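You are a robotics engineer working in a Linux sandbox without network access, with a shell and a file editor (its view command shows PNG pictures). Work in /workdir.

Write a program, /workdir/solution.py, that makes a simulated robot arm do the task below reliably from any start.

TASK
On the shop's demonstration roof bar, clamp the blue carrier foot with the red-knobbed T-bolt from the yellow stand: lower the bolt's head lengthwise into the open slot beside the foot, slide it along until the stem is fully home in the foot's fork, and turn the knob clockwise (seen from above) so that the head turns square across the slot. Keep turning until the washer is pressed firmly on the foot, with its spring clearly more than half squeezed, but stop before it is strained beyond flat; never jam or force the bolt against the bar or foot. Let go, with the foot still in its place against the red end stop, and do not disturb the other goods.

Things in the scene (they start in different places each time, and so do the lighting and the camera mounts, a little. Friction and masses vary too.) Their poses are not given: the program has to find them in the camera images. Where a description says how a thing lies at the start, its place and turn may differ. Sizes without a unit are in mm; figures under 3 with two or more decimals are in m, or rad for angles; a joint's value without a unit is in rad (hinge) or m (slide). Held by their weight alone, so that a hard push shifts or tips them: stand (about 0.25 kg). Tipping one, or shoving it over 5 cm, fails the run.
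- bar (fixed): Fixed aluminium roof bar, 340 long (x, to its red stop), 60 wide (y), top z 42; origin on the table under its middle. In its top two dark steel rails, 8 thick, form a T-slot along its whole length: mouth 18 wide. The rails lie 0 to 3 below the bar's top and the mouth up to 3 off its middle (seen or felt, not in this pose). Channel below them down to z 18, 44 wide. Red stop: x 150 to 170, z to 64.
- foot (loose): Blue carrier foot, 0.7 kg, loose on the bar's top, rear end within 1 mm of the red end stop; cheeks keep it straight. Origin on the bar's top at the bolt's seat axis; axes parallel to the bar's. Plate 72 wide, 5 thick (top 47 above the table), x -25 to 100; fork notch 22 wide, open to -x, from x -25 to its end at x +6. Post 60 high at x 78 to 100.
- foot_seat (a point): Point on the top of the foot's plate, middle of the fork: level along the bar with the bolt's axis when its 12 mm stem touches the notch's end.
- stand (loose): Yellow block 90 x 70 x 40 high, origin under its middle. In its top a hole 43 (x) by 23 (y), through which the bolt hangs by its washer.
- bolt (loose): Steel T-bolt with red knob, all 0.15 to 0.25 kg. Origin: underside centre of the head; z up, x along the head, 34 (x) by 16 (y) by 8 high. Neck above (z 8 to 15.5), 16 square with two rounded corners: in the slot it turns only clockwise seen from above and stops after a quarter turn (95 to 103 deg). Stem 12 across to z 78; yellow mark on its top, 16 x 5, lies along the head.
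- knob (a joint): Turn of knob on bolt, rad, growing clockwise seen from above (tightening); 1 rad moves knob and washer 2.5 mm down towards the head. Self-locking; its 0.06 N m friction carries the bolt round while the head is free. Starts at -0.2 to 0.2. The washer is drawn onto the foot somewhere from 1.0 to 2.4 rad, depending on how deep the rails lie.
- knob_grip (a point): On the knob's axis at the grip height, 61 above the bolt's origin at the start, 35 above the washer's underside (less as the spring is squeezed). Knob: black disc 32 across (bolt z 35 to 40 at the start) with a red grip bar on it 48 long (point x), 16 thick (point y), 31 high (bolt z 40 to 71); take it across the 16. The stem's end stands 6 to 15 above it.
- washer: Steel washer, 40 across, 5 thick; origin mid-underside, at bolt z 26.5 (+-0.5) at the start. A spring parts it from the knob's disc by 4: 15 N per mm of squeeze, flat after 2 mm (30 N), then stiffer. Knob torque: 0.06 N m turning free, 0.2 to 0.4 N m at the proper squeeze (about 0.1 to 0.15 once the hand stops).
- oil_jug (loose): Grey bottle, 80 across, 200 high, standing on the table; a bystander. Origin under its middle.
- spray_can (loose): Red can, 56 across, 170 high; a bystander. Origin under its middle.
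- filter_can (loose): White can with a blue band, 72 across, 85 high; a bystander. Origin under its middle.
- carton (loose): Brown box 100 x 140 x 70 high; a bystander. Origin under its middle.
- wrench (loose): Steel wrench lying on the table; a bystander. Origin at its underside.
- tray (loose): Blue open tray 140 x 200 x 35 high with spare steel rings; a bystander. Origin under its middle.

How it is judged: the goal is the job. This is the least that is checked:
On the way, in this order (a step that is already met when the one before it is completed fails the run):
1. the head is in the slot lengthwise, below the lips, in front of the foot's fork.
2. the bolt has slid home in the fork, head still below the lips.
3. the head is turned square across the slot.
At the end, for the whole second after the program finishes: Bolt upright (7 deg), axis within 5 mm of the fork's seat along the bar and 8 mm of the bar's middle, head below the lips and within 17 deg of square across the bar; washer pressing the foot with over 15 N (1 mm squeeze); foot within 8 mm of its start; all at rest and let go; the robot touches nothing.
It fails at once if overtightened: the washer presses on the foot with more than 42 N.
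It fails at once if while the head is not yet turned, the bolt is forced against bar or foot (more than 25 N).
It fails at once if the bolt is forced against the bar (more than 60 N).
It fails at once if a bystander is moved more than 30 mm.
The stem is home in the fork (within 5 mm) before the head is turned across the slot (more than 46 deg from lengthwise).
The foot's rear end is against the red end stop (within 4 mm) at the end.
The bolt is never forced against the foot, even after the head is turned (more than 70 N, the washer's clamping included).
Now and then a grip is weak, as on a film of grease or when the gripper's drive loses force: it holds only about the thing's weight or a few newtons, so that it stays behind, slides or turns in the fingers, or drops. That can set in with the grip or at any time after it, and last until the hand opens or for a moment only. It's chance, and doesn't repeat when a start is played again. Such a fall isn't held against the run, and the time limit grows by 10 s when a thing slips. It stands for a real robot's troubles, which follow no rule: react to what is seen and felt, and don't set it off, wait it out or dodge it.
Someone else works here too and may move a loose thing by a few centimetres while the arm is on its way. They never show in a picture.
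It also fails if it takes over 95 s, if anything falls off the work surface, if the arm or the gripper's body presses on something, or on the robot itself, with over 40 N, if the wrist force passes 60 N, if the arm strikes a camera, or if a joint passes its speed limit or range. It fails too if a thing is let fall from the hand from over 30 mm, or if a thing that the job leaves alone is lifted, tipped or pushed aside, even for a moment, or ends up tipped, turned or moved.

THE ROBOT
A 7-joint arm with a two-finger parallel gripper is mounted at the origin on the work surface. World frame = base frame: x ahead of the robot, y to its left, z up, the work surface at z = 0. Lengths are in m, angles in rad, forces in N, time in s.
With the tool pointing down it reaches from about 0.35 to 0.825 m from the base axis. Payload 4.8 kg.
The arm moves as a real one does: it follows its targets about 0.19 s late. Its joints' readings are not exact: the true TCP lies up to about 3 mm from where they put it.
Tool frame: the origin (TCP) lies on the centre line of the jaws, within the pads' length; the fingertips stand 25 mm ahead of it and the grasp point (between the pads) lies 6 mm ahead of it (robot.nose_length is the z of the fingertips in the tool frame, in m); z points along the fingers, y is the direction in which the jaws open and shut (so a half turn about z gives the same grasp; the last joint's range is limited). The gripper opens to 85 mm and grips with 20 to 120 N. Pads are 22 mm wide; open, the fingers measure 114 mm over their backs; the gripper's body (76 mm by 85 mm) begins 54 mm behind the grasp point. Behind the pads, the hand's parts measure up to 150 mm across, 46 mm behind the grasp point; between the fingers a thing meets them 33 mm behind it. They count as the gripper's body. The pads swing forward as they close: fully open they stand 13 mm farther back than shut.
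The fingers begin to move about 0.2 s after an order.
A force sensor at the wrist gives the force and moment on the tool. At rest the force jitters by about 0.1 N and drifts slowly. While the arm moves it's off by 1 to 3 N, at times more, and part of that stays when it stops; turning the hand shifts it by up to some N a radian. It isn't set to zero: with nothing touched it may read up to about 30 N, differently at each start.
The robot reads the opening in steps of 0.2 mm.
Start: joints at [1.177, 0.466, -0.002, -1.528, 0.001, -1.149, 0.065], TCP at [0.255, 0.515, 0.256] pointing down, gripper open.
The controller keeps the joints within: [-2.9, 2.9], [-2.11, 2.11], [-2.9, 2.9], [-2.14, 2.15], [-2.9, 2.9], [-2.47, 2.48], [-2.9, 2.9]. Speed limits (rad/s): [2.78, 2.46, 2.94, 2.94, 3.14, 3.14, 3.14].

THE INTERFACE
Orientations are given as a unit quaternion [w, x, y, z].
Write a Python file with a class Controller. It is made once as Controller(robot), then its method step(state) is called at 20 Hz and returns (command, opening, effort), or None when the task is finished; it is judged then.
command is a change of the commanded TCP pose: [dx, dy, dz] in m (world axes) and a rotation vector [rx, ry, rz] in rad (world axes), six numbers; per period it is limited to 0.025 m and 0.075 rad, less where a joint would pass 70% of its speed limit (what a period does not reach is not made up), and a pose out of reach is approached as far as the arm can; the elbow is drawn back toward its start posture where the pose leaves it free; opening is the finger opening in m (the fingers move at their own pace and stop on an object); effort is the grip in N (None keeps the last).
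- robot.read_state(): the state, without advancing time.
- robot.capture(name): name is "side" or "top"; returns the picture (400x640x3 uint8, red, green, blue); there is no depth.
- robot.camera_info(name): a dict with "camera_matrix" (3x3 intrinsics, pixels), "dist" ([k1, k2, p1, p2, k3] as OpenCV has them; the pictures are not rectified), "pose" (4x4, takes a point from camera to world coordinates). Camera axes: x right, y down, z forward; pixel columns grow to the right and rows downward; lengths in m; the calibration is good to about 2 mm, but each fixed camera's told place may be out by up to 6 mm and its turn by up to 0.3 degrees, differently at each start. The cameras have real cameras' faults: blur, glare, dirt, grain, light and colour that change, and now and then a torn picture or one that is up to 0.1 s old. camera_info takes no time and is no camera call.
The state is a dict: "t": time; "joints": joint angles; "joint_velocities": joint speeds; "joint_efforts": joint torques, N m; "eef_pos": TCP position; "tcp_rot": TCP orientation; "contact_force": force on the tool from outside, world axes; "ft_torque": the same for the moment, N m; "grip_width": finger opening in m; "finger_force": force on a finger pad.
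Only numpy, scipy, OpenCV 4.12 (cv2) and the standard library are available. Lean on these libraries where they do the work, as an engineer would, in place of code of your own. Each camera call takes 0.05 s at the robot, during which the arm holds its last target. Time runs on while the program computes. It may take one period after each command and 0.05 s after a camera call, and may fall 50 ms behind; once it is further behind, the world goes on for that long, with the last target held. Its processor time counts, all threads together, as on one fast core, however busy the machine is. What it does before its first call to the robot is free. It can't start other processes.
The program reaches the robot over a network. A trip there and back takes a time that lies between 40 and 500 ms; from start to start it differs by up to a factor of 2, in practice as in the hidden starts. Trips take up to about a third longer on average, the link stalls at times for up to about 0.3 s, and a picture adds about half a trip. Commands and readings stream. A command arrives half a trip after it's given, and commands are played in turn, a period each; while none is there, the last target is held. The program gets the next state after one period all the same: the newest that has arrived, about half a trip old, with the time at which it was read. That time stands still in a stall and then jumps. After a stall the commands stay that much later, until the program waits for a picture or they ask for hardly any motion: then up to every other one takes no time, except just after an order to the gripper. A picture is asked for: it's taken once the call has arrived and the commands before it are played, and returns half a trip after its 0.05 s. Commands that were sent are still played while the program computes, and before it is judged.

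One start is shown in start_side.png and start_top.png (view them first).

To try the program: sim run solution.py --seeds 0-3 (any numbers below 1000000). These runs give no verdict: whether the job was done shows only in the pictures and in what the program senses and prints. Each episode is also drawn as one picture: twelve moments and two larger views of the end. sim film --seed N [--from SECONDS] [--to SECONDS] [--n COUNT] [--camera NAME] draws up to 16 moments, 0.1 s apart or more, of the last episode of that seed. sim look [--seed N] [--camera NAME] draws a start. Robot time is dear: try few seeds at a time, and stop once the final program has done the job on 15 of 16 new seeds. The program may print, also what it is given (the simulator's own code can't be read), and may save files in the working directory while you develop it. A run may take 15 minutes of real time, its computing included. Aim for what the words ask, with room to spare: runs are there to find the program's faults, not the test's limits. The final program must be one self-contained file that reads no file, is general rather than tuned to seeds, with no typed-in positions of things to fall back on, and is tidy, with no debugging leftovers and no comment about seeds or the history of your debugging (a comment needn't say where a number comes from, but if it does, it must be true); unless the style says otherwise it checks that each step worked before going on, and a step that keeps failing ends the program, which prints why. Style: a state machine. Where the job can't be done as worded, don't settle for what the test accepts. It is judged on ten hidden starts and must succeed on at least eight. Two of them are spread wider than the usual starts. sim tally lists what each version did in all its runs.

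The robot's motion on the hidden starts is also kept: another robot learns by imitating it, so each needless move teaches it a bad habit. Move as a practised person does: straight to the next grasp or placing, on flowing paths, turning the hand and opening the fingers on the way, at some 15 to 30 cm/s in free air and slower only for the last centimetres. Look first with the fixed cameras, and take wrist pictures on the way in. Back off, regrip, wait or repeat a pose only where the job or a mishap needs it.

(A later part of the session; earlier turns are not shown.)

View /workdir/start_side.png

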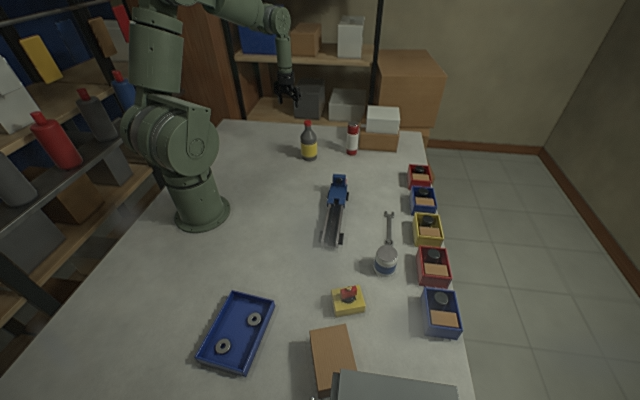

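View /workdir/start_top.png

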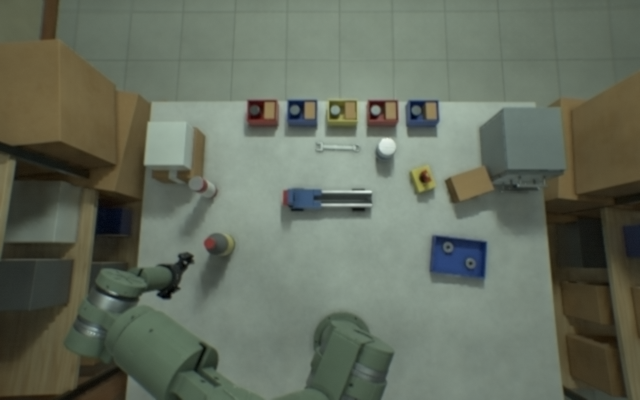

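```bash
cd /workdir; ls; ls dev; cat dev/vis.py
```

```bash
cd /workdir; cat dev/ctl.py; cat dev/wrap.py
```

```bash
cd /workdir; cat dev/mysim.py; cat dev/pl.py; cat dev/pl2.py; sim tally
```

```text
dev
pics
start_side.png
start_top.png
cal.py
crops.py
ctl.py
d
e1.py
e1_body.py
id.py
kin.py
mysim.py
pl.py
pl2.py
plot.py
probe.py
run.py
t1.py
t10.py
t11.py
t12.py
t13.py
t14.py
t15.py
t16.py
t17.py
t2.py
t3.py
t4.py
t5.py
t6.py
t7.py
t8.py
t9.py
vis.py
wrap.py
from functools import lru_cache
from itertools import accumulate

import cv2
import numpy as np
from scipy.interpolate import BSpline
from scipy.spatial.transform import Rotation

cv2.setNumThreads(1)
MM = 1e-3


def frame(xyz=(0, 0, 0), yaw=0.0, rot=None):
    """Homogeneous transform from a position and a yaw or a rotation matrix."""
    c, s = np.cos(yaw), np.sin(yaw)
    t = np.eye(4)
    t[:3, :3] = [[c, -s, 0], [s, c, 0], [0, 0, 1]] if rot is None else rot
    t[:3, 3] = xyz
    return t


def apply(t, points):
    return np.asarray(points) @ t[:3, :3].T + t[:3, 3]


def wrap(angle, period=2 * np.pi):
    return (angle + period / 2) % period - period / 2


class Camera:
    def __init__(self, info, blur):
        self.k = np.array(info["camera_matrix"], float)
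        self.dist = np.array(info["dist"], float)
        self.pose = np.array(info["pose"], float)
        self.blur = blur

    def project(self, points):
        p = (points - self.pose[:3, 3]) @ self.pose[:3, :3]
        xy = p[..., :2] / p[..., 2:]
        r2 = (xy ** 2).sum(-1, keepdims=True)
        k1, k2, _, _, k3 = self.dist
        return xy * (1 + r2 * (k1 + r2 * (k2 + r2 * k3))) * self.k[[0, 1], [0, 1]] + self.k[:2, 2]

    def lift(self, pixel, z):
        """The world point at height z that is seen at a pixel."""
        ray = self.pose[:3, :3] @ np.r_[cv2.undistortPoints(np.float64([[pixel]]), self.k, self.dist).ravel(), 1]
        return self.pose[:3, 3] + ray * (z - self.pose[2, 3]) / ray[2]


class Solid:
    """Convex prism between two matching outlines (mm), painted in one material."""

    def __init__(self, material, low, high):
        n = len(low)
        self.material = material
        self.points = np.vstack([low, high]) * MM
        self.faces = [np.arange(n), np.arange(n, 2 * n)]
        self.faces += [np.array([i, (i + 1) % n, n + (i + 1) % n, n + i]) for i in range(n)]
        self.centres = np.array([self.points[f].mean(0) for f in self.faces])
        corner = np.array([self.points[f[:3]] for f in self.faces])
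        normals = np.cross(corner[:, 1] - corner[:, 0], corner[:, 2] - corner[:, 1])
        outward = np.sign((normals * (self.centres - self.points.mean(0))).sum(1))
        self.normals = normals * outward[:, None]


def prism(material, outline, z0, z1):
    return Solid(material, [(x, y, z0) for x, y in outline], [(x, y, z1) for x, y in outline])


def box(material, x0, x1, y0, y1, z0, z1):
    return prism(material, [(x0, y0), (x1, y0), (x1, y1), (x0, y1)], z0, z1)


def disc(material, radius, z0, z1, n=10):
    a = np.arange(n) * 2 * np.pi / n
    return prism(material, radius * 1.02 * np.c_[np.cos(a), np.sin(a)], z0, z1)


STAND = [box("yellow", -45, 45, -35, 35, 0, 40), box("hole", -21.5, 21.5, -11.5, 11.5, 39.9, 40)]
SHANK = [box("steel", -17, 17, -8, 8, 0, 8), box("steel", -8, 8, -8, 8, 8, 15.5), disc("steel", 6, 15.5, 26.5, 6)]
KNOB = [disc("washer", 20, 26.5, 31.5), disc("black", 16, 35, 40), box("red", -24, 24, -8, 8, 40, 71),
        disc("tip", 6, 71, 78, 6)]
SEAT = 50
BAR = [box("black", 96, 144, -44, 44, 0, 12), box("black", -144, -96, -44, 44, 0, 12),
       box("alu", -170, 170, -30, 30, 12, 42), box("red", 150, 170, -28, 28, 42, 64),
       box("blue", 25, 150, -36, 36, 37, 47), box("alu", 0, 25, -30, 30, 41.9, 42),
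       box("rail", -170, 25, -22, 22, 41.9, 42), box("rail", 25, 56, -11, 11, 42, 47),
       box("post", 128, 150, -25, 25, 47, 102)]


class Fit:
    """Fits a model's pose to a picture by drawing it and comparing; the faces' colours are free."""
    FINE = 6

    def __init__(self, camera, image, model, guess, steps, spread=None, margin=7, rounds=10, shade=1.0, backdrop=None):
        self.camera, self.model, self.shade = camera, model, shade
        self.x = np.array(guess, float)
        uv = np.vstack([camera.project(apply(t, s.points)) for t, s in model(self.x)])
        self.low = np.clip(np.floor(uv.min(0)).astype(int) - margin, 0, np.array(image.shape[1::-1]) - 8)
        high = np.maximum(np.ceil(uv.max(0)).astype(int) + margin + 1, self.low + 8)
        window = np.s_[self.low[1]:high[1], self.low[0]:high[0]]
        self.image = image[window].astype(np.float32)
        self.backdrop = np.ones_like(self.image) if backdrop is None else backdrop[window].astype(np.float32) + 1
        self.solve(np.array(steps, float), spread, rounds)

    def draw(self, x, canvas, paint):
        eye, label = self.camera.pose[:3, 3], 1
        for t, solid in self.model(x):
            uv = self.camera.project(apply(t, solid.points)) - self.low
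            uv = np.round(((uv + 0.5) * self.FINE - 0.5) * 16).astype(np.int32)
            facing = (((eye - t[:3, 3]) @ t[:3, :3] - solid.centres) * solid.normals).sum(1) > 0
            for i in np.flatnonzero(facing):
                cv2.fillConvexPoly(canvas, uv[solid.faces[i]], paint(label + i), cv2.LINE_8, 4)
            label += len(solid.faces)
        return canvas

    def soften(self, picture):
        return cv2.GaussianBlur(picture, (0, 0), self.camera.blur)

    def render(self, x):
        h, w = self.image.shape[:2]
        canvas = self.draw(x, np.zeros((h * self.FINE, w * self.FINE, 4), np.uint8), self.palette.__getitem__)
        rgba = self.soften(cv2.resize(canvas, (w, h), interpolation=cv2.INTER_AREA).astype(np.float32))
        return rgba[..., :3] + (1 - rgba[..., 3:] / 255) * self.background

    def recolour(self):
        h, w = self.image.shape[:2]
        names = [None] + [s.material for _, s in self.model(self.x) for _ in s.faces]
        labels = self.draw(self.x, np.zeros((h * self.FINE, w * self.FINE), np.uint8), int)
        cell = (np.arange(h * self.FINE) // self.FINE * w)[:, None] + np.arange(w * self.FINE) // self.FINE
        cover = np.bincount((cell * len(names) + labels).ravel(), minlength=h * w * len(names))
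        cover = cover.reshape(h, w, -1)
        seen = np.r_[0, 1 + np.flatnonzero(cover[..., 1:].any((0, 1)))]
        cover = self.soften(cover[..., seen].astype(np.float32) / self.FINE ** 2).reshape(h, w, -1)
        bare = cover[..., :1]
        outside = cv2.erode((bare > 0.9).astype(np.float32), np.ones((3, 3)))[..., None]
        known = np.dstack([self.image, self.backdrop]) * outside
        known = cv2.GaussianBlur(known, (0, 0), 1.5) + 1e-3 * cv2.GaussianBlur(known, (0, 0), 5) + 1e-6 * known.mean((0, 1))
        self.background = self.backdrop * known[..., :3] / (known[..., 3:] + 1e-12)
        self.near = cv2.dilate((bare < 0.9).astype(np.uint8), np.ones((3, 3))) > 0
        materials = sorted({names[i] for i in seen[1:]})
        member = np.array([[names[i] == m for m in materials] for i in seen[1:]], np.float32)
        a = cover[self.near][:, 1:]
        a = np.hstack([a, a @ member])
        ridge = np.r_[[300 if names[i] == "hand" else 0.5 for i in seen[1:]], np.full(len(materials), 1e-3)]
        c = np.linalg.solve(a.T @ a + np.diag(ridge), a.T @ (self.image - bare * self.background)[self.near])
        colours = np.zeros((len(names), 4))
        colours[seen[1:], :3] = c[:len(member)] + member @ c[len(member):]
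        colours[:, 3] = 255
        self.palette = np.clip(colours, 0, 255).tolist()
        area = cover[..., 1:].sum((0, 1))[:, None] * member
        self.colour = {m: area[:, j] @ colours[seen[1:], :3] / area[:, j].sum() for j, m in enumerate(materials)}

    def solve(self, steps, spread, rounds):
        start = self.x.copy()
        prior = np.zeros(len(steps)) if spread is None else (steps / spread) ** 2
        for _ in range(rounds):
            self.recolour()
            drawn = self.render(self.x)
            tone = (drawn + self.image)[self.near] + 1
            tone /= np.linalg.norm(tone, axis=1, keepdims=True)

            def compare(a, b):
                """Difference of two pictures, with mere shading (shadows) counting less than colour."""
                d = (a - b)[self.near]
                return d - (1 - self.shade) * tone * (d * tone).sum(1, keepdims=True)

            error = compare(self.image, drawn)
            size = np.linalg.norm(error, axis=1)
            scale = 1.5 * np.median(size) + 1
            weight = np.repeat(1 / np.hypot(1, size / (2 * scale)), 3) / scale ** 2
            slope = np.stack([compare(self.render(self.x + d), self.render(self.x - d)).ravel() / 2
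                              for d in np.diag(steps)], 1)
            normal = slope.T @ (slope * weight[:, None]) + np.diag(prior + 1e-3)
            move = np.linalg.solve(normal, slope.T @ (weight * error.ravel()) - prior * (self.x - start) / steps)
            self.x += np.clip(1.3 * move, -3, 3) * steps
            if np.abs(move).max() < 0.04:
                break
        self.sigma = np.sqrt(np.diag(np.linalg.inv(normal))) * steps
        self.misfit = np.sqrt(((self.image - drawn)[self.near] ** 2).mean() / ((self.image[self.near] - self.image[self.near].mean(0)) ** 2).mean())


def placed(t, solids):
    return [(t, s) for s in solids]


def bar_model(x):
    return placed(frame((x[0], x[1], 0), x[2]), BAR)


def stand_model(x):
    """Stand at x[:3] (place, yaw) with the knob at x[3:6] relative to it."""
    stand = frame((x[0], x[1], 0), x[2])
    return placed(stand, STAND) + placed(stand @ frame((x[3], x[4], 13.5 * MM), x[5]), KNOB)


class Plan:
    """Colour maps of a picture, sampled at world points."""

    def __init__(self, camera, image):
        self.camera = camera
        self.log = np.log(cv2.GaussianBlur(image.astype(np.float32), (0, 0), 1.0) + 8)
        self.grid = np.stack(np.meshgrid(np.arange(0.1, 0.85, 0.008), np.arange(-0.75, 0.75, 0.008), [0.0]), -1)[:, :, 0]
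        self.grid = self.grid[np.abs(np.linalg.norm(self.grid, axis=-1) - 0.58) < 0.26]
        r, g, b = np.moveaxis(self.log - np.median(self.sample(self.log, self.grid), 0), -1, 0)
        self.maps = {"red": r - np.maximum(g, b), "yellow": np.minimum(r, g) - b - np.maximum(r - g, 0),
                     "blue": b - r, "dark": -(r + g + b) / 3}

    def sample(self, picture, points):
        uv = np.rint(self.camera.project(points)).astype(int)
        return picture[uv[..., 1].clip(0, picture.shape[0] - 1), uv[..., 0].clip(0, picture.shape[1] - 1)]

    def mean(self, colour, poses, points):
        """Mean of a colour over object points (mm) for each pose (x, y, yaw)."""
        p = np.array(points) * MM
        c, s = np.cos(poses[:, 2:]), np.sin(poses[:, 2:])
        world = np.stack([poses[:, :1] + c * p[:, 0] - s * p[:, 1], poses[:, 1:2] + s * p[:, 0] + c * p[:, 1],
                          np.broadcast_to(p[:, 2], (len(poses), len(p)))], -1)
        return self.sample(self.maps[colour], world).clip(-0.6, 0.6).mean(1)


def patch(xs, ys, z):
    return [(x, y, z) for x in xs for y in ys]


def ring(radius, z):
    return [(radius * np.cos(a), radius * np.sin(a), z) for a in np.arange(8) * np.pi / 4]


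def best_pose(score, poses):
    values = score(poses)
    return poses[values.argmax()], values.max()


def around(pose, reach, step, turns):
    shift = np.arange(-reach, reach + step / 2, step)
    return pose + np.stack(np.meshgrid(shift, shift, turns), -1).reshape(-1, 3)


def spot_stand(plans, near=None):
    """Rough pose of the stand in the first plan: a yellow block with red above its middle."""
    poses = plans[0].grid
    if near is not None:
        poses = poses[np.linalg.norm(poses[:, :2] - near[:2], axis=1) < 0.1]
    total = 0
    for p in plans:
        yellow = p.mean("yellow", poses, ring(30, 40)) - p.mean("yellow", poses, ring(90, 20))
        red = p.mean("red", poses, patch((-6, 6), (-6, 6), 75))
        total = total + np.sqrt(yellow.clip(0) * (red + 0.05).clip(0))
    p, rough = plans[0], poses[total.argmax()]
    low = np.rint(p.camera.project(rough + (0, 0, 0.03))).astype(int).clip(32) - 32
    window = np.s_[low[1]:low[1] + 64, low[0]:low[0] + 64]
    colour = np.maximum(p.maps["yellow"], p.maps["red"])[window]
    mask = np.clip(colour / np.percentile(colour, 93) - 0.45, -0.3, 0.3).astype(np.float32)
    found = []
    for yaw in np.radians(np.arange(-90, 90, 7.5)):
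        shape = np.zeros(mask.shape, np.float32)
        for t, solid in stand_model([rough[0], rough[1], yaw, 0, 0, 0]):
            outline = cv2.convexHull(np.rint(16 * (p.camera.project(apply(t, solid.points)) - low)).astype(np.int32))
            cv2.fillConvexPoly(shape, outline, 1, cv2.LINE_8, 4)
        _, score, _, shift = cv2.minMaxLoc(cv2.matchTemplate(mask, shape[7:-7, 7:-7], cv2.TM_CCORR))
        found.append((score, yaw, np.array(shift) - 7))
    _, yaw, shift = max(found, key=lambda f: f[0])
    middle = rough + (0, 0, 0.03)
    return np.r_[p.camera.lift(p.camera.project(middle) + shift, middle[2])[:2], yaw]


def spot_bar(plans):
    """Rough pose of the bar in each plan: a blue plate that a narrow dark strip runs out of."""
    def score(p, q):
        plate = p.mean("blue", q, patch((-25, 0, 25), (-26, 0, 26), 47)) - p.mean("blue", q, patch((-25, 0, 25), (-52, 52), 47) + patch((-78,), (-20, 0, 20), 42))
        strip = [-80, -110, -140, -170, -200, -230]
        rails = p.mean("dark", q, patch(strip, (-14, 0, 14), 42)) - p.mean("dark", q, patch(strip, (-28, 28), 42))
        fork = p.mean("blue", q, patch((-52, -42), (-24, 24), 47))
        return np.sqrt((plate + 0.3 * fork).clip(0) * rails.clip(0))

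    grid = plans[0].grid
    blue = sum(p.mean("blue", grid, ring(20, 47)) - p.mean("blue", grid, ring(75, 47)) for p in plans)
    found = []
    for _ in range(5):
        centre = grid[blue.argmax()]
        blue[np.linalg.norm(grid - centre, axis=1) < 0.06] = -9
        found.append(best_pose(lambda q: sum(score(p, q) for p in plans), around(centre, 0.008, 0.008, np.radians(np.arange(0, 360, 4)))))
    rough = max(found, key=lambda f: f[1])[0]
    poses = [best_pose(lambda q: score(p, q), around(rough, 0.02, 0.004, np.radians(np.arange(-6, 7, 1.5))))[0] for p in plans]
    return [q - 85 * MM * np.array([np.cos(q[2]), np.sin(q[2]), 0]) for q in poses]


def link(a, b, thick, wide, side):
    """Finger link from a to b (y, z in the tool frame, mm)."""
    a, b = np.array(a, float), np.array(b, float)
    along = (b - a) / np.linalg.norm(b - a) * thick / 2
    across = np.array([-along[1], along[0]])
    outline = [a - along / 2 - across, b + along / 2 - across, b + along / 2 + across, a - along / 2 + across]
    return Solid("hand", *[[(x, side * y, z) for y, z in outline] for x in (-wide / 2, wide / 2)])


PALM = [box("hand", -17, 17, -28, 28, -103, -61), disc("hand", 35.2, -150.3, -103, 14), disc("wrist", 28.7, -195, -150.3, 14)]


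@lru_cache
def finger(width, side):
    y = width / MM / 2 - 5.7
    z = np.sqrt(57.5 ** 2 - y ** 2)
    turn = np.arctan2(z, y) - 0.98
    root, pivot = np.array([30.6, -82.7]), np.array([13.2, -76.7])
    knuckle = root + 31.2 * np.array([np.cos(turn), np.sin(turn)])
    inner = pivot + (y, z)
    outer = inner + (18, -7)
    return [link(inner + (-3.2, 10), inner + (-3.2, 39.6), 8.7, 17.7, side), link(outer, inner + (2, 10), 7.6, 15.5, side),
            link(pivot, inner, 8.3, 27.5, side), link(knuckle, outer, 9.6, 23, side), link(root, knuckle, 9, 11.6, side)]


def hand_model(camera, tool, width, held=None):
    """The hand, shifted by x[:2] from where the arm reports it; held(x) is the bolt's pose in the tool frame."""
    near = 1 if (camera.pose[:3, 3] - tool[:3, 3]) @ tool[:3, 1] > 0 else -1

    def model(x):
        t = frame((x[0], x[1], 0)) @ tool
        bolt = placed(t @ held(x), SHANK + KNOB) if held else []
        t = t @ frame((0, 0, -3 * MM))
        return placed(t, finger(width, -near)) + bolt + placed(t, finger(width, near) + PALM)
    return model


def tool_frame(state):
    return frame(state["eef_pos"], rot=Rotation.from_quat(state["tcp_rot"], scalar_first=True).as_matrix())
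```

```text


DT = 0.05
FLIP = frame(rot=np.diag([1.0, -1.0, -1.0]))
UP = np.array([0.0, 0.0, 1.0])
HANG = 13.5 * MM
HOLD = 68.5 * MM
EFFORT = 80
OPEN = 0.060
TILT = 0.21
ENTRY = (SEAT - 51) * MM
FLOOR = 18 * MM
PITCH = 2.5 * MM
CREEP = 2.5 * MM


def ease(u):
    u = np.clip(u, 0, 1)
    return u ** 3 * (10 - 15 * u + 6 * u * u)


def twist(a, b):
    """Shift and rotation vector (world axes) that take pose a to pose b."""
    return np.r_[b[:3, 3] - a[:3, 3], Rotation.from_matrix(b[:3, :3] @ a[:3, :3].T).as_rotvec()]


def moved(pose, by):
    return frame(pose[:3, 3] + by[:3], rot=Rotation.from_rotvec(by[3:]).as_matrix() @ pose[:3, :3])


def yaw_of(t):
    return np.arctan2(t[1, 0], t[0, 0])


def deadband(value, width):
    return value - np.clip(value, -width, width)


import os,json
P=dict(gain=0.8,lag=0.9,dead=0.001,gate=0.6,thr=0.35,back=0.4,vw=5,ramp=.8,n=30,gy=.15,vl=15,creep=2.5,off=.5,dbz=3,kz=.06,push=6,tilt=.2,late=3,touch=1.2,lead=0.0,nb=10,rate=.18,kh=0,vs=4,sink=3.5,keep=4,gs=.2,rel=.5,w=.75,gt=.25,pull=9,acc=1.,dec=1.5,cg=1.,hold=1)
P.update(json.loads(os.environ.get('P','{}')));CREEP=P['creep']*MM;TILT=P['tilt']
class Servo:
    """Turns target poses into commands, and takes up the joints' friction whenever one has to reverse."""
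    AXES = np.array([[0, 0, 1], [0, 1, 0], [0, 0, 1], [0, -1, 0], [0, 0, 1], [0, -1, 0], [0, 0, 1.0]])
    LINKS = np.array([[0, 0, 0], [0, 0.1096, 0.4634], [0, 0, 0], [0, -0.0832, 0.4012], [0, 0, 0], [0, -0.0638, 0.3406], [0, 0, 0]])
    WEIGHTS = np.array([[0, 0, 0], [0, 0, 104.3], [0, -8.94, 0], [-1.55, 0, 28.9], [0, -1.37, 0], [0, 0, 3.86], [0, 0, 0]])
    FRICTION = np.array([21.2, 32.7, 13.8, 22.4, 7.55, 5.7, 0.7])
    STIFFNESS = np.array([4700, 8000, 4000, 3850, 1560, 1400, 250])
    ELBOW_PULL = np.array([0, 0.5, 0.5, 0.5, 0.5, 0.5, 0])

    def __init__(self, state):
        self.home = np.array(state["joints"])
        self.target = self.command = tool_frame(state)
        self.way, self.owed, self.quiet, self.rate, self.last = np.zeros((5, 7))
        self.sent = [np.zeros(7)] * P['late']
        self.touching = False
        self.trail = []
        self.help = np.zeros(7)

    def statics(self, joints):
        """Jacobian at the TCP, and the torques that carry the arm's weight."""
        turns = Rotation.from_rotvec(self.AXES * joints[:, None]).as_matrix()
        rots = np.array(list(accumulate(turns, np.matmul)))
        axes, links, weights = (np.einsum("nij,nj->ni", rots, v) for v in (self.AXES, self.LINKS, self.WEIGHTS))
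        reach, weights = (np.cumsum(v[::-1], 0)[::-1] for v in (links, weights))
        return np.vstack([np.cross(axes, reach).T, axes.T]), (np.cross(UP, axes) * weights).sum(1)

    def follow(self, target, state, load, touching):
        joints, speed = np.array(state["joints"]), np.array(state["joint_velocities"])
        jac, weight = self.statics(joints)
        inverse = np.linalg.pinv(jac)
        felt = np.clip((state["joint_efforts"] - weight + jac.T @ load) / self.FRICTION, -1, 1)
        felt = np.where(np.abs(speed) > 0.005, np.sign(speed), felt)
        stale = (self.quiet > P['gate']) & (np.abs(felt - self.way) > P['thr'])
        self.way = np.where(stale, felt, self.way)

        asked = inverse @ twist(self.target, target) / DT + (np.eye(7) - inverse @ jac) @ (self.ELBOW_PULL * (self.home - joints))
        self.rate += 0.27 * (asked - self.rate)
        way = self.rate + P['lag'] * (asked - self.rate)
        change = np.where(np.abs(way) > P['dead'], np.sign(way) - self.way, 0)
        self.quiet = np.where(np.abs(change) > 0.2, 0, self.quiet + DT)
        self.way += change
        if touching != self.touching:
            self.owed += (1 if touching else -1) * P['rate'] * sum(self.sent)
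            if not touching:
                self.owed[self.owed * self.sent[-1] < 0] = 0
        self.touching = touching
        self.owed += change - (0 if touching else P['rate'] * self.sent[-1])
        self.owed = np.clip(self.owed, self.way - 1, self.way + 1)
        self.sent = self.sent[1:] + [self.owed.copy()]
        boost = jac @ (P['gain'] * (self.owed + P['lead'] * (self.owed - self.sent[-2])) * self.FRICTION / self.STIFFNESS)

        command = twist(self.command, moved(target, boost))
        command /= max(1, np.linalg.norm(command[:3]) / 0.024, np.linalg.norm(command[3:]) / 0.074)
        self.target, self.command = target, moved(self.command, command)
        return command


class Clamp:
    """Tells from the knob's torque at which angle the washer is drawn onto the foot."""
    ONSETS = np.arange(2.1, 4.9, 0.02)

    def __init__(self):
        self.rows, self.hints = [], []

    def add(self, angle, yaw, torque, force, grip):
        if not 1.35 < angle < 1.95:
            stopped = angle > 1.95
            sideways = [force[1] * (grip % 2 == k) for k in (0, 1)]
            self.rows.append([angle, torque - PITCH * force[2] * stopped, 1, np.cos(yaw), np.sin(yaw), stopped, *sideways])

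    def estimate(self):
        """Onset angle, and whether the rise in torque has been seen."""
        if len(self.rows) < 8 or self.rows[-1][0] < self.ONSETS[0]:
            return self.ONSETS[-1], False
        rows = np.array(self.rows, float)
        angle, torque = rows[:, :2].T
        terms = np.dstack([np.broadcast_to(rows[:, 2:], (len(self.ONSETS), *rows[:, 2:].shape)), (angle - self.ONSETS[:, None]).clip(0)]) / 0.012
        expected = np.array([0, 0, 0, 0.06, 0, 0, 0.39])
        firmness = np.array([5, 0.5, 0.5, 0.015, 0.002, 0.002, 0.09]) ** -2
        misfit = torque / 0.012 - terms @ expected
        normal = terms.transpose(0, 2, 1) @ terms + np.diag(firmness)
        pull = (terms * misfit[..., None]).sum(1)
        cost = (misfit ** 2).sum(1) - (pull * np.linalg.solve(normal, pull[..., None])[..., 0]).sum(1)
        if self.hints:
            cost += 8 * np.log1p(((self.ONSETS - np.median(self.hints)) / 0.25) ** 2 / 8)
        likelihood = np.exp((cost.min() - cost) / 2)
        onset = likelihood @ self.ONSETS / likelihood.sum()
        return onset, cost[self.ONSETS >= angle[-1]].min(initial=np.inf) - cost.min() > 25


class Controller:
    def __init__(self, robot):
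        self.robot = robot
        self.side = Camera(robot.camera_info("side"), 0.5)
        self.top = Camera(robot.camera_info("top"), 1.1)
        self.opening, self.effort = 0.085, EFFORT
        self.target = None
        self.name = "survey"
        self.action = self.survey()
        self.history, self.track = [], []

    def step(self, state):
        self.sense(state)
        if self.target is None:
            self.target = self.tool.copy()
            self.servo = Servo(state)
            self.tare()
        while True:
            try:
                next(self.action)
                break
            except StopIteration as finished:
                self.name = finished.value
                if self.name is None:
                    return None
                self.action = getattr(self, self.name)()
        wrench = self.history[-1] - self.zero
        load = np.r_[wrench[:3], wrench[3:] - np.cross(0.15 * self.tool[:3, 2], wrench[:3])]
        return self.servo.follow(self.target, self.state, load, self.touching()), self.opening, self.effort

    def sense(self, state):
        self.state = state
        self.tool = tool_frame(state)
        self.track = self.track[-2:] + [self.tool[:3, 3]]
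        self.history = self.history[-5:] + [np.r_[state["contact_force"], state["ft_torque"]]]

    def touching(self):
        return self.name in ("tighten", "regrip", "leave") and self.state["grip_width"] < 0.02 or self.name in ("touch_rail", "find_wall", "sink", "lower", "slide") and self.tared and np.linalg.norm(self.force) > P['touch']

    def tare(self):
        self.tared = self.name == "touch_rail"
        self.zero = np.mean(self.history, 0)

    @property
    def force(self):
        """Contact force in the bar's axes."""
        return (self.history[-1] - self.zero)[:3] @ self.bar[:3, :3]

    def picture(self):
        image = self.robot.capture("side")
        self.sense(self.robot.read_state())
        return image

    def wait(self, seconds):
        for _ in range(round(seconds / DT)):
            yield

    def settle(self):
        for i in range(20):
            if i > 5 and np.linalg.norm(self.tool[:3, 3] - self.track[0]) < 0.8 * MM:
                return
            yield

    def glide(self, goal, via=(), speed=0.28, turning=(0, 1), turn=None, end_speed=0.0):
        start = self.target.copy()
        points = np.array([start[:3, 3], *via, goal[:3, 3]])
        degree = min(3, len(points) - 1)
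        knots = np.r_[[0] * degree, np.linspace(0, 1, len(points) - degree + 1), [1] * degree]
        path = BSpline(knots, points, degree)(np.linspace(0, 1, 200))
        arc = np.r_[0, np.cumsum(np.linalg.norm(np.diff(path, axis=0), axis=1))] + 1e-9 * np.arange(200)
        spin = wrap(yaw_of(goal) - yaw_of(start)) if turn is None else turn
        lean = Rotation.from_matrix(start[:3, :3].T @ frame(yaw=-spin)[:3, :3] @ goal[:3, :3]).as_rotvec()
        ramp = min(0.7, np.sqrt(arc[-1] / 0.3) + 0.1)
        seconds = max(arc[-1] / speed + ramp, 2 * ramp, 1.5 * np.hypot(spin, np.linalg.norm(lean)) / 1.35 / (turning[1] - turning[0]))
        u = (np.arange(int(np.ceil(seconds / DT))) + 0.5) * DT
        done = np.cumsum(ease(u / ramp) * ease((u[-1] + DT / 2 - u) / ramp))
        for i, s in enumerate(done / done[-1] * arc[-1]):
            share = ease(((i + 1) / len(u) - turning[0]) / (turning[1] - turning[0]))
            rot = frame(yaw=spin * share)[:3, :3] @ start[:3, :3] @ Rotation.from_rotvec(lean * share).as_matrix()
            self.target = frame([np.interp(s, arc, path[:, k]) for k in range(3)], rot=rot)
            yield

    def wrist_at(self, xy, yaw):
        """Last joint's angle with the hand pointing down at a place and yaw."""
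        here = self.tool[:3, 3]
        return self.state["joints"][6] + wrap(np.arctan2(xy[1], xy[0]) - np.arctan2(here[1], here[0])) - (yaw - yaw_of(self.tool))

    def bolt_at(self, tool):
        """Position of the head's underside in the bar's frame."""
        return (np.linalg.inv(self.bar) @ tool @ self.held)[:3, 3]

    def nudge(self, shift, turn=(0, 0, 0), pivot=(0, 0, 0)):
        """Moves the target by a shift and a turn about a point of the bolt, both in the bar's axes."""
        centre = apply(self.target @ self.held, pivot)
        rot = Rotation.from_rotvec(self.bar[:3, :3] @ turn).as_matrix()
        self.target = frame(centre - rot @ centre + self.bar[:3, :3] @ shift, rot=rot) @ self.target

    @property
    def lead(self):
        return self.bolt_at(self.target) - self.bolt_at(self.tool)

    def fit_stand(self, image, guess):
        return Fit(self.side, image, stand_model, guess, [MM, MM, 0.03, MM, MM, 0.06], shade=0.2)

    def survey(self):
        self.backdrop = self.robot.capture("side")
        above = self.robot.capture("top")
        plans = [Plan(self.side, self.backdrop), Plan(self.top, above)]
        self.stand = self.fit_stand(self.backdrop, np.r_[spot_stand(plans), 0, 0, 0]).x
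        fits = [Fit(c, i, bar_model, g, [MM, MM, 0.008]) for c, i, g in zip((self.side, self.top), (self.backdrop, above), spot_bar(plans))]
        self.bar_seen = frame((*fits[0].x[:2], 0), fits[0].x[2] + wrap(fits[1].x[2] - fits[0].x[2]) / 2)
        self.bar = self.bar_seen.copy()
        self.shift = np.zeros(3)
        self.dbg = dict(bar=[f.x for f in fits], stand=[self.stand])
        yield
        return "approach"

    def grasp_pose(self, height):
        knob = apply(frame((*self.stand[:2], 0), self.stand[2]), (*self.stand[3:5], height)) - self.shift
        yaws = self.stand[2] + self.stand[5] + np.pi * np.arange(-2, 3)
        yaw = yaws[np.abs(self.wrist_at(knob, yaws) + 0.7).argmin()]
        return frame(knob, yaw) @ FLIP, yaw - yaw_of(self.target)

    def approach(self):
        goal, turn = self.grasp_pose(0.150)
        start, end = self.target[:3, 3], goal[:3, 3]
        self.opening = OPEN
        via = [start + (end - start) * (0.4, 0.4, 0), start + (end - start) * (0.92, 0.92, 0)]
        yield from self.glide(goal, via, turn=turn, turning=(0, 0.9))
        return "aim"

    def aim(self):
        yield from self.settle()
        image = self.picture()
        hand = Fit(self.side, image, hand_model(self.side, self.tool, self.state["grip_width"]), [0, 0], [MM, MM], backdrop=self.backdrop)
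        self.shift = np.r_[hand.x, 0]
        rough = spot_stand([Plan(self.side, image)], self.stand)
        stand = self.fit_stand(image, np.r_[rough, 0, 0, self.stand[5]]).x
        self.dbg['stand'].append(stand.copy()); self.dbg['shift'] = [self.shift]
        stand[5] = (stand[5] + self.stand[5]) / 2
        self.stand = stand
        return "grasp"

    def grasp(self):
        goal, turn = self.grasp_pose(HANG + HOLD)
        yield from self.glide(goal, [goal[:3, 3] + 0.05 * UP], speed=0.12, turn=turn, turning=(0, 0.7))
        yield from self.wait(0.1)
        self.opening = 0.0
        yield from self.wait(0.7)
        along = (goal[:3, 3] - self.tool[:3, 3]) @ self.tool[:3, 0]
        self.held = frame((along, 0, self.tool[2, 3] - HANG)) @ FLIP @ frame(yaw=-self.stand[5])
        self.knob = -self.stand[5]
        return "carry"

    def entry_pose(self, height):
        """Tool pose that holds the head's low edge over the slot, the bolt leaning towards the arm's base."""
        lean = frame(rot=Rotation.from_rotvec([-self.sign * TILT, 0, 0]).as_matrix())
        return self.bar @ frame((ENTRY, self.sign * 1.0 * MM, height)) @ lean @ frame((0, -self.sign * 8 * MM, 0)) @ np.linalg.inv(self.held)

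    def carry(self):
        self.bar = frame(-self.shift) @ self.bar_seen
        self.sign = -np.sign(self.bar[:3, 1] @ self.bar[:3, 3])
        goal = self.entry_pose(56 * MM)
        start, end = self.target[:3, 3], goal[:3, 3]
        turn = wrap(yaw_of(goal) - yaw_of(self.target))
        via = [start + 0.03 * UP, start + 0.06 * UP, start + 0.11 * UP, end + 0.07 * UP]
        yield from self.glide(goal, via, turn=turn, turning=(0.2, 0.95))
        return "check"

    def check(self):
        yield from self.settle()
        image = self.picture()
        model = hand_model(self.side, self.tool, self.state["grip_width"], lambda x: frame((0, 0, x[2])) @ self.held)
        hand = Fit(self.side, image, model, [*self.shift[:2], 0], [MM, MM, MM], backdrop=self.backdrop)
        self.dbg['shift'].append(hand.x)
        self.shift = (self.shift + 2 * np.r_[hand.x[:2], 0]) / 3
        self.bar = frame(-self.shift) @ self.bar_seen
        return "touch_rail"

    def steer(self, y, z):
        """Speeds (bar's y and z) that lead the bolt's target to y and z."""
        return (np.array([y, z]) + self.bias[1:] - self.bolt_at(self.target)[1:])

    def touch_rail(self):
        start = self.bolt_at(self.entry_pose(42.5 * MM))
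        goal = self.entry_pose(42.5 * MM)
        gap = twist(self.target, goal)
        begin = self.target
        for i in range(16):
            self.target = moved(moved(begin, gap * ease((i + 1) / 16)), np.r_[0, 0, -CREEP * DT * (i + 1 - 16 * ease((i + 1) / 16)), 0, 0, 0])
            yield
        self.tare()
        leads = []
        while self.force[2] < 1.5:
            self.nudge((0, 0, -DT * CREEP))
            leads.append(self.lead)
            yield
        self.bias = np.mean(leads[-10:], 0) + (0, 0, 0.33 * CREEP)
        self.dbg['bias'] = self.bias
        self.dbg['rail'] = self.bolt_at(self.tool)
        self.nudge((0, 0, P['back'] * CREEP))
        return "find_wall"

    def find_wall(self):
        while (push := -self.sign * self.force[1]) - 0.5 * max(self.force[2], 0) < P['push']:
            v = np.clip(P['vw'] - 0.7 * push, 2, P['vw']) * MM
            self.nudge(DT * np.array([0, self.sign * v, -P['ramp']*np.tan(TILT) * v * (push < 2) + P['kz'] * MM * max(self.force[2] - P['dbz'], 0)]))
            yield
        self.dbg['wall'] = self.bolt_at(self.tool)
        self.middle = self.bolt_at(self.tool)[1] - self.sign * (P['off'] * MM + push / 8000)
        return "sink"

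    def sink(self):
        depth = self.bolt_at(self.tool)[2] - P['sink'] * MM
        while self.bolt_at(self.tool)[2] > depth:
            f = self.force
            v = P['vs'] * MM * np.clip(1 - (f[2] - 0.6 * abs(f[1]) - 1) / 3, -0.3, 1)
            self.nudge(DT * np.array([0, P['gs'] * MM * (f[1] + self.sign * P['keep']) - self.sign * np.tan(TILT) * v, -v]))
            yield
        self.middle = self.bolt_at(self.tool)[1] + self.force[1] / 8000 - self.sign * P['rel'] * MM
        return "lower"

    def lower(self):
        self.level = 21.7 * MM + PITCH / 2 * self.knob
        n = P['n']
        back = self.middle + self.bias[1] - self.bolt_at(self.target)[1]
        v, i = P['vs'] * MM, 0
        while (left := self.bolt_at(self.target)[2] - self.bias[2] - self.level) > 0.05 * MM or i < n:
            f = self.force
            v = min(v + 1 * MM, P['vl'] * MM * (0.4 if i < n * P['hold'] else 1), 2 * MM + 3 * left, max(left, 0) / DT)
            share = ease((i + 1) / n) - ease(i / n)
            self.nudge((0, back * (ease((i + 1) / P['nb']) - ease(i / P['nb'])) + DT * P['gy'] * MM * deadband(f[1], 1), -v * DT), (self.sign * TILT * share, 0, 0), (0, 0, 7 * MM))
            i += 1
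            yield
        self.dbg['low'] = self.bolt_at(self.tool)
        return "slide"

    def slide(self):
        v = 0
        while True:
            f, here = self.force, self.bolt_at(self.tool)
            if f[0] < -4 - 0.7 * abs(f[1]):
                break
            x = self.bolt_at(self.target)[0]
            left = (SEAT - 4) * MM - x
            v = min(v + (1.5 if x < 14 * MM else 4) * MM, (12 if x < 14 * MM else 45) * MM, 5 * MM + 3 * max(left, 0))
            self.nudge(DT * np.array([v, P['gy'] * MM * deadband(f[1], 1), P['kh'] * deadband(self.level - here[2], 0.3 * MM)]))
            yield
        self.dbg['home'] = self.bolt_at(self.tool)
        self.home = self.bolt_at(self.tool)[0] - 0.7 * MM
        self.nudge((self.home + self.bias[0] - self.bolt_at(self.target)[0], 0, 0))
        self.clamp, self.turned, self.grips = Clamp(), 0.0, 0
        return "tighten"

    def tighten(self):
        w, start = 0, self.turned
        angle, yaw = self.turned, yaw_of(self.tool)
        while True:
            step = wrap(yaw - yaw_of(self.tool))
            angle, yaw = angle + step, yaw_of(self.tool)
            wrench = self.history[-1] - self.zero
            f, here = self.force, self.bolt_at(self.tool)
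            moment = wrench[3:] @ self.bar[:3, :3]
            side = np.array([-moment[1], moment[0]]) / 0.215
            if step > 0.008 and angle > start + 0.1:
                self.clamp.add(angle, yaw, -wrench[3:] @ self.tool[:3, 2], wrench[:3] @ self.tool[:3, :3], self.grips)
                if f[2] < -6 and angle > 1.9 and not self.grips:
                    self.clamp.hints.append(angle + (here[2] + f[2] / 45000 - 20.5 * MM - PITCH * self.knob) / PITCH)
            onset, seen = self.clamp.estimate()
            left = onset + 0.62 - self.turned
            room = 2.78 - self.state["joints"][6] - (self.turned - angle)
            if seen and left < 0.01 and self.turned - angle < P['cg']:
                self.dbg['onset'] = np.array([onset, np.median(self.clamp.hints or [0]), self.turned, self.state["joints"][6]])
                return "leave"
            if room < 0.01:
                return "leave" if seen and left < 0.08 else "regrip"
            w = min(w + P['acc'] * DT, P['w'], np.sqrt(2 * P['dec'] * max(min(left, room), 0)), max(left, 0) / DT)
            shift = P['gt'] * MM * deadband(side, 1.5) + (0.8 * max(self.home - 1 * MM - here[0], 0), 0)
            follow = max(w, 0.3) * PITCH * np.clip((-f[2] - 2) / P['pull'], 0, 1.5)
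            self.nudge(DT * np.r_[shift, -follow], (0, 0, -w * DT))
            self.turned += w * DT
            yield

    def regrip(self):
        self.opening = 0.07
        yield from self.wait(0.5)
        centre = (self.target @ self.held)[:3, 3]
        yield from self.glide(frame(centre) @ frame(yaw=np.pi) @ frame(-centre) @ self.target, turn=np.pi)
        self.opening = 0
        self.grips += 1
        yield from self.wait(1.0)
        return "tighten"

    def leave(self):
        yield from self.wait(0.1)
        self.opening = 0.04
        yield from self.wait(0.5)
        yield from self.glide(frame(0.07 * UP) @ self.target)
        self.robot.capture("side")
        return None


import pickle as _pk, time as _tm, traceback as _tb
class _Rob:
    def __init__(s,r,c): s.r=r; s.c=c
    def __getattr__(s,k): return getattr(s.r,k)
    def capture(s,n):
        im=s.r.capture(n); s.c._pics.append((n,im,s.r.read_state(),s.c.name)); return im
_C=Controller
class Controller(_C):
    def __init__(s,r):
        s._pics=[];s._log=[];s._id=_tm.time_ns();s._info={c:r.camera_info(c) for c in('side','top')}
        super().__init__(_Rob(r,s))
    def _save(s):
        _pk.dump(dict(info=s._info,log=s._log,pics=s._pics,dbg=getattr(s,'dbg',{}),bar=getattr(s,'bar',None),rows=getattr(getattr(s,'clamp',0),'rows',0)),open('dev/d/r%d.pkl'%s._id,'wb'))
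    def step(s,st):
        try: out=super().step(st)
        except Exception: _tb.print_exc(); out=None
        if not s._log: print('id r%d'%s._id)
        e=dict(st,command=s.servo.command.copy(),tag=s.name,target=s.target.copy(),open=s.opening)
        if hasattr(s,'held') and hasattr(s,'zero'): e.update(b=s.bolt_at(s.tool),bc=s.bolt_at(s.target),f=s.force,m=(s.history[-1]-s.zero)[3:])
        if out is not None: s._log.append(e)
        if out is None or len(s._log)%20==0: s._save()
        if out is None:
            np.set_printoptions(precision=1,suppress=True,linewidth=200)
            L=s._log;print(' '.join('%s@%.1f'%(l['tag'],l['t']) for i,l in enumerate(L) if i==0 or l['tag']!=L[i-1]['tag']))
            for k,v in getattr(s,'dbg',{}).items(): print(k,*[np.array(x)*1e3 for x in (v if isinstance(v,list) else [v])])
        return out
```

```text
"""Offline stand-in: identified joint servos + a simple slot. Runs the controller from touch_rail on."""
import sys,pickle,importlib.util,numpy as np
from scipy.spatial.transform import Rotation
from multiprocessing import Pool
src=open('dev/vis.py').read()+open('dev/ctl.py').read()
C={};exec(compile(src,'ctl','exec'),C);frame=C['frame'];twist=C['twist'];moved=C['moved']
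AX=C['Servo'].AXES;LK=C['Servo'].LINKS
MO=np.zeros((7,3));MO[1,2]=104.3;MO[2,1]=-8.94;MO[3]=-1.55,0,28.9;MO[4,1]=-1.37;MO[5,2]=3.86
def fk(q):
    R=np.eye(3);A=[];Ls=[];M=[]
    for a,t,l,m in zip(AX,Rotation.from_rotvec(AX*q[:,None]).as_matrix(),LK,MO):R=R@t;A.append(R@a);Ls.append(R@l);M.append(R@m)
    P=np.cumsum(Ls[::-1],0)[::-1];A=np.array(A)
    return frame(P[0]+(0,0,.347),rot=R@np.diag([-1,-1,1])),np.vstack([np.cross(A,P).T,A.T]),(np.cross([0,0,1],A)*np.cumsum(M[::-1],0)[::-1]).sum(1)
Q0=np.array([1.1774,.4662,-.0015,-1.5282,.0009,-1.1487,.0646]);PULL=np.array([0,.5,.5,.5,.5,.5,0])
FC=np.array([21.2,32.7,13.8,22.4,7.55,5.7,.715]);VI=np.array([20,32,12.7,26,4.5,2.5,.24]);IN=np.array([21,55,12,11.3,1.4,.62,.086])
B=np.array([4700,8000,4000,3850,1560,1400,250.]);KV=np.array([441,620,190,180,37,22,3.])
def ik(q,T,pull=.05):
    _,J,_=fk(q);q=q+pull*(np.eye(7)-np.linalg.pinv(J)@J)@(PULL*(Q0-q))
    for _ in range(2):F,J,_=fk(q);q=q+np.linalg.pinv(J)@twist(F,T)
    return q
class Rob:
    def capture(s,n):pass
    nose_length=.025
    def camera_info(s,n):return dict(camera_matrix=np.eye(3),dist=np.zeros(5),pose=np.eye(4))
def run(seed):
    rng=np.random.default_rng(seed);U=rng.uniform
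    c=C['Controller'](Rob());c.dbg={}
    c.bar=frame((U(.48,.69),U(0,.21),0),U(1.2,1.85));c.sign=-np.sign(c.bar[:3,1]@c.bar[:3,3]);c.knob=0.
    c.held=np.linalg.inv(frame((0,0,.0685))@C['FLIP']);true=frame((U(-1,1)*1e-3,0,U(-.4,.4)*1e-3))@c.held;Bi=np.linalg.inv(c.bar)
    yc=U(-4,4)*1e-3;d=U(0,3)*1e-3;zr=.042-d;xs=.05+U(-3,4)*1e-3;mu=U(.3,.6);rtt=U(.06,.14);mur=U(.004,.012);k0=U(-.2,.2);stop=U(1.66,1.8);c.knob=k0+rng.normal()*.04
    T=c.entry_pose(.056);q=np.array([.2,.5,.1,-1.8,-.1,-.6,-1.2])
    for i in range(14):q=ik(q,T)
    ref=q.copy();thr=U(.1,1.5);qc=q.copy();qp=q.copy();v=np.zeros(7);I=FC*np.array([1,1,-1,1,1,1,-1])*U(.7,1,7);tau=I+fk(q)[2];cmdT=T.copy()
    off=np.array([0,.8,0,-1.3,0,2,0])*1e-3*.5;fb=B*U(.9,1.1,7);fc=FC*U(.97,1.03,7)
    hist=[];queue=[];t=0;dt=.0025;F=np.zeros(3);Mz=0;ft=np.zeros(3);inside=False;bprev=None;play_t=-1;log=[];stall=-1;res=dict(peak=0,zmax=0,zmin=99,peak2=0);cmdT=fk(q)[0]
    K=np.array([5e3,8e3,45e3]);k=k0;head=0;Fw=0;grip=True;openat=None;yaw0=None;width=.0148;drift=rng.normal(size=6)*np.array([1.5,1.5,.1,.1,.1,.08]);ph=U(0,6,6);nextstep=0;tag='';Fw_max=0
    for n in range(int(50/dt)):
        t=n*dt
        if n%8==0:Tl,J,G=fk(q);ql=q.copy();bl=Bi@Tl@true;lever=(Tl@true)[:3,3]-Tl[:3,3];Jb=c.bar[:3,:3].T@(J[:3]+np.cross(J[3:].T,lever).T);roll=np.arcsin(-bl[2,1]*c.sign) if tag not in('tighten','regrip','leave') else 0
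        b=bl[:3,3]+Jb@(q-ql);y=(b[1]-yc)*c.sign;N=np.zeros(3)
        hy=np.arctan2(bl[1,0],bl[0,0])+J[5]@(q-ql)
        if yaw0 is None:yaw0=hy
        dturn=-C['wrap'](hy-yaw0);yaw0=hy;Mz=0;dk=0
        Ly=y+.008*np.cos(roll);Lz=b[2]-.008*np.sin(roll);back=y-.008*np.cos(roll)
        if b[2]+.008*np.sin(roll)<zr-.0002 and back>-.009:inside=True
        if not inside:N[2]+=K[2]*max(0,zr-(Lz+min(Ly+.009,.016)*np.tan(roll))) if back<-.009 else 0
        else:N[1]+=K[1]*max(0,-.009-back)*c.sign
        if Lz<zr:N[1]-=K[1]*max(0,Ly+min(zr-Lz,.015)*np.tan(roll)-.009)*c.sign
        if head>=stop:N[1]=-K[1]*(b[1]-yc)
        N[0]-=K[0]*max(0,b[0]-xs);Nw=0
        if grip and tag in('tighten','regrip','leave') and dturn>0:
            if head<stop:head+=dturn
            else:k+=dturn;dk=1
        hz=b[2]+.0025*(k-k0);wz=b[2]+.0265-.0025*k0
        if head>.5:
            Fr=K[2]*max(0,hz+.008-(zr-.008));Fw=15e3*max(0,.047-wz);N[2]+=Fw-Fr;Nw=Fw
            Mz=dk*(.06+.0025*Fr+mur*Fw) if dturn>1e-5 else .06+.0025*Fr
        else:
            N[2]+=K[2]*max(0,.018-b[2])
            if b[0]>.007:N[2]+=12e3*max(0,.047-wz)
        if bprev is not None:
            nn=N/(np.linalg.norm(N)+1e-9);ft-=K*(b-bprev);ft-=nn*(ft@nn);lim=mu*(np.linalg.norm(N)+Nw*.5);ft*=min(1,lim/(np.linalg.norm(ft)+1e-9))
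        bprev=b;F=(N+ft)*grip;Mz*=grip;key='peak' if head<.8 else 'peak2';Fw_max=max(Fw_max,Nw if Nw<30 else 30+(Nw-30)*2)
        if np.linalg.norm(F)>res[key]:res[key]=np.linalg.norm(F);res[key+'at']=tag
        if tag=='slide' and b[0]>0.006:res['zmax']=max(res['zmax'],b[2]*1e3);res['zmin']=min(res['zmin'],wz*1e3-26.5)
        if queue and t>=queue[0][0] and t>=play_t+.05-1e-6:
            _,cm,op=queue.pop(0)
            if queue and queue[0][0]<t-.03 and np.abs(cm).max()<3e-4: cm=cm+queue.pop(0)[1]
            play_t=t;cmdT=moved(cmdT,cm);qp=qc;qc=ik(qc,cmdT)
            if (op>.02)==grip and openat is None:openat=t+.25
        if openat and t>openat:grip=not grip;openat=None
        rv=(qp+(qc-qp)*min(1,(t-play_t)/.05)-ref)/.15;ref=ref+rv*dt;ve=ref-q;I+=4.1*fb*ve*dt*(np.linalg.norm(F)<thr and Mz==0);tau=I+fb*ve+KV*(.5*rv-v)
        net=tau+Jb.T@F-VI*v;stuck=(v==0)&(np.abs(net)<1.2*fc);sg=np.where(v==0,np.sign(net),np.sign(v))
        vn=v+dt*(net-sg*fc*(1+.2*np.exp(-(v/.001)**2)))/(IN+KV*dt);v=np.where(stuck|(vn*sg<0),0,vn);q=q+v*dt
        if n%4==0:hist.append((t,q,v,tau+G,c.bar[:3,:3]@F,Mz,grip))
        if n%20==0:
            if t>stall and rng.random()<.006:stall=t+U(.1,.3);stall0=t
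            ts=(stall0 if t<stall else t)-rtt/2*U(.9,1.4);h=[x for x in hist[-80:] if x[0]<=ts];h=h[-1] if h else hist[0]
            Tm=fk(h[1]+off)[0];ang=np.arctan2(Tm[1,0],Tm[0,0])-np.arctan2(T[1,0],T[0,0])
            w=np.r_[h[4],np.cross(.215*Tm[:3,2]+true[0,3]*Tm[:3,0],h[4])+(0,0,h[5])]+rng.normal(size=6)*[.2,.2,.2,.006,.006,.005]+drift*(np.sin(ang+ph)-np.sin(ph))*1.5
            st=dict(t=h[0],joints=h[1]+off,joint_velocities=h[2]+rng.normal(size=7)*.001,joint_efforts=h[3],eef_pos=Tm[:3,3],tcp_rot=Rotation.from_matrix(Tm[:3,:3]).as_quat(scalar_first=True),contact_force=w[:3],ft_torque=w[3:],grip_width=.0148 if h[6] else .06,finger_force=80.*h[6])
            if n==0:
                c.sense(st);c.target=T.copy();c.servo=C['Servo'](st);c.servo.home=Q0;c.servo.target=c.servo.command=T.copy();c.tare();c.opening=0;c.name='touch_rail';c.width=.0148
                def first():
                    yield from c.wait(.5);return 'touch_rail'
                c.action=first()
            out=c.step(st);tag=c.name
            if out is None or tag in STOP or tag=='leave' and not grip:break
            queue.append((max(t+rtt/2*U(.9,1.4)+.03,stall),out[0],out[1]))
            log.append(dict(st,t=t,tag=tag,b=c.bolt_at(c.tool),bc=c.bolt_at(c.target),f=c.force,m=(c.history[-1]-c.zero)[3:]))
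    res.update(t=t,end=tag,x=(b[0]-xs)*1e3,sq=(.0025*k-(.0055-d))*1e3,fw=Fw_max,grips=getattr(c,'grips',0),log=log)
    return res
STOP=sys.argv[2].split(',') if len(sys.argv)>2 else []
if __name__=='__main__':
    a,b=map(int,sys.argv[1].split('-'))
    with Pool(4) as p:R=p.map(run,range(a,b+1))
    for i,r in zip(range(a,b+1),R):
        pickle.dump(dict(log=r.pop('log')),open('dev/d/m%d.pkl'%i,'wb'))
        if len(sys.argv)>3:continue
        if b-a<16 or r['peak']>18 or r['zmax']>23 or r['zmin']<20.5 or r['peak2']>30 or abs(r['sq']-1.55)>.25:print(i,{k:round(float(v),1) if not isinstance(v,str) else v for k,v in r.items()})
    if len(sys.argv)>3:
        import collections,os;np.set_printoptions(suppress=True);print(os.environ.get('P'),'peak',np.percentile([r['peak'] for r in R],[50,90,100]).round(1),'z',round(min(r['zmin'] for r in R),1),round(max(r['zmax'] for r in R),1),'p2',np.percentile([r['peak2'] for r in R],[50,90,100]).round(0),'fw %.0f'%max(r['fw'] for r in R),'sq',np.percentile([r['sq'] for r in R],[0,50,100]).round(2),'x %.1f'%min(r['x'] for r in R),'t %.1f'%np.median([r['t'] for r in R]),dict(collections.Counter(r['peakat'] for r in R if r['peak']>np.percentile([r['peak'] for r in R],70))));sys.exit()
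    for k in('peak','peak2','zmax','zmin','t','x','sq','fw','grips'):print(k,np.percentile([r[k] for r in R],[0,10,50,90,100]).round(2))
import sys,pickle,glob;sys.path.insert(0,'dev')
from plot import *
def draw(fn,out,t0=None,t1=999):
    d=pickle.load(open(fn,'rb'));L=[l for l in d['log'] if 'b' in l and (l['t']>=t0 if t0 else l['tag'] not in('carry','check','grasp','aim')) and l['t']<t1];g=lambda k:np.array([l[k] for l in L]);t=g('t');tags=list(g('tag'))
    b,bc=g('b')*1e3,g('bc')*1e3
    cv2.imwrite(out,np.vstack([panel(t,g('f'),'F',tags,H=260),panel(t,g('m')[:,2],'Mz',tags,H=240),panel(t,np.c_[b[:,0],bc[:,0]],'x',tags,H=130),panel(t,np.c_[b[:,1],bc[:,1]],'y',tags),panel(t,np.c_[b[:,2],bc[:,2]].clip(0,45),'z',tags,H=240),panel(t,np.c_[g('joints')[:,6]],'q7',tags,H=110),panel(t,np.c_[(g('grip_width')*1e3).clip(0,30),g('finger_force')/4],'w',tags,H=110)]))
if __name__=='__main__':
    if sys.argv[1].isdigit():
        for f,o in zip(sorted(glob.glob('dev/d/r*.pkl'))[-int(sys.argv[1]):],'abcdefgh'): print(f,o);draw(f,'/tmp/%s.png'%o)
    else: draw(glob.glob('dev/d/%s*%s.pkl'%(sys.argv[1][0],sys.argv[1][1:]) if sys.argv[1][0]=='r' else 'dev/d/%s.pkl'%sys.argv[1])[0],'/tmp/%s.png'%sys.argv[2],*map(float,sys.argv[3:]))
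import sys,pickle,glob;sys.path.insert(0,'dev')
from plot import *
out=[]
for fn in sorted(glob.glob('dev/d/r*.pkl'))[-int(sys.argv[1]):]:
    d=pickle.load(open(fn,'rb'))
    if not d.get('rows') or len(d['rows'])<30:continue
    r=np.array(d['rows'],float);a,y=r[:,:2].T;on=d['dbg'].get('onset',[9])[0]
    X=np.c_[r[:,2:],(a-on).clip(0)];ex=np.array([0,0,0,.06,0,0,.39]);fi=np.array([5,.5,.5,.015,.002,.002,.09])**-2
    w=ex+np.linalg.solve(X.T@X/.012**2+np.diag(fi),X.T@(y-X@ex)/.012**2);base=X[:,:-1]@w[:-1]
    L=d['log'];M=np.array([l['ft_torque'][2] for l in L]);free=M[-4:].mean()
    out.append(panel(a,np.c_[y-base,X[:,-1]*w[-1]],fn[-13:]+' '+str(np.round(d['dbg'].get('onset',0),2))+str(w.round(3)),W=900,H=230))
out+=[out[0]*0]*(len(out)%2)
cv2.imwrite('/tmp/z.png',np.vstack([np.hstack(out[i:i+2]) for i in range(0,len(out),2)]))
version 1, dev/probe.py: 12 runs, on seeds 0-11; peak wrist force 0 N, highest fall 0 mm, largest shift of a thing to be left alone 0 mm
version 2, dev/e1.py: 2 runs, on seeds 4,8; peak wrist force 34 N, highest fall 0 mm, largest shift of a thing to be left alone 2 mm
version 3, dev/run.py: 2 runs, on seeds 4,8; peak wrist force 26 N, highest fall 0 mm, largest shift of a thing to be left alone 0 mm
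version 4, dev/id.py: 1 runs, on seeds 20; peak wrist force 1 N, highest fall 0 mm, largest shift of a thing to be left alone 0 mm
version 5, dev/run.py: 2 runs, on seeds 4,8; peak wrist force 50 N, highest fall 0 mm, largest shift of a thing to be left alone 0 mm
version 6, dev/run.py: 4 runs, on seeds 0,4-5,8; peak wrist force 47 N, highest fall 0 mm, largest shift of a thing to be left alone 0 mm
version 7, dev/run.py: 3 runs, on seeds 0,4-5; peak wrist force 60 N, highest fall 0 mm, largest shift of a thing to be left alone 0 mm
version 8, dev/cal.py: 8 runs, on seeds 0,4-5,8,12-15; peak wrist force 12 N, highest fall 0 mm, largest shift of a thing to be left alone 0 mm
version 9, dev/run.py: 4 runs, on seeds 0,4-5,8; peak wrist force 26 N, highest fall 0 mm, largest shift of a thing to be left alone 2 mm
The program as it stands hasn't run.
```

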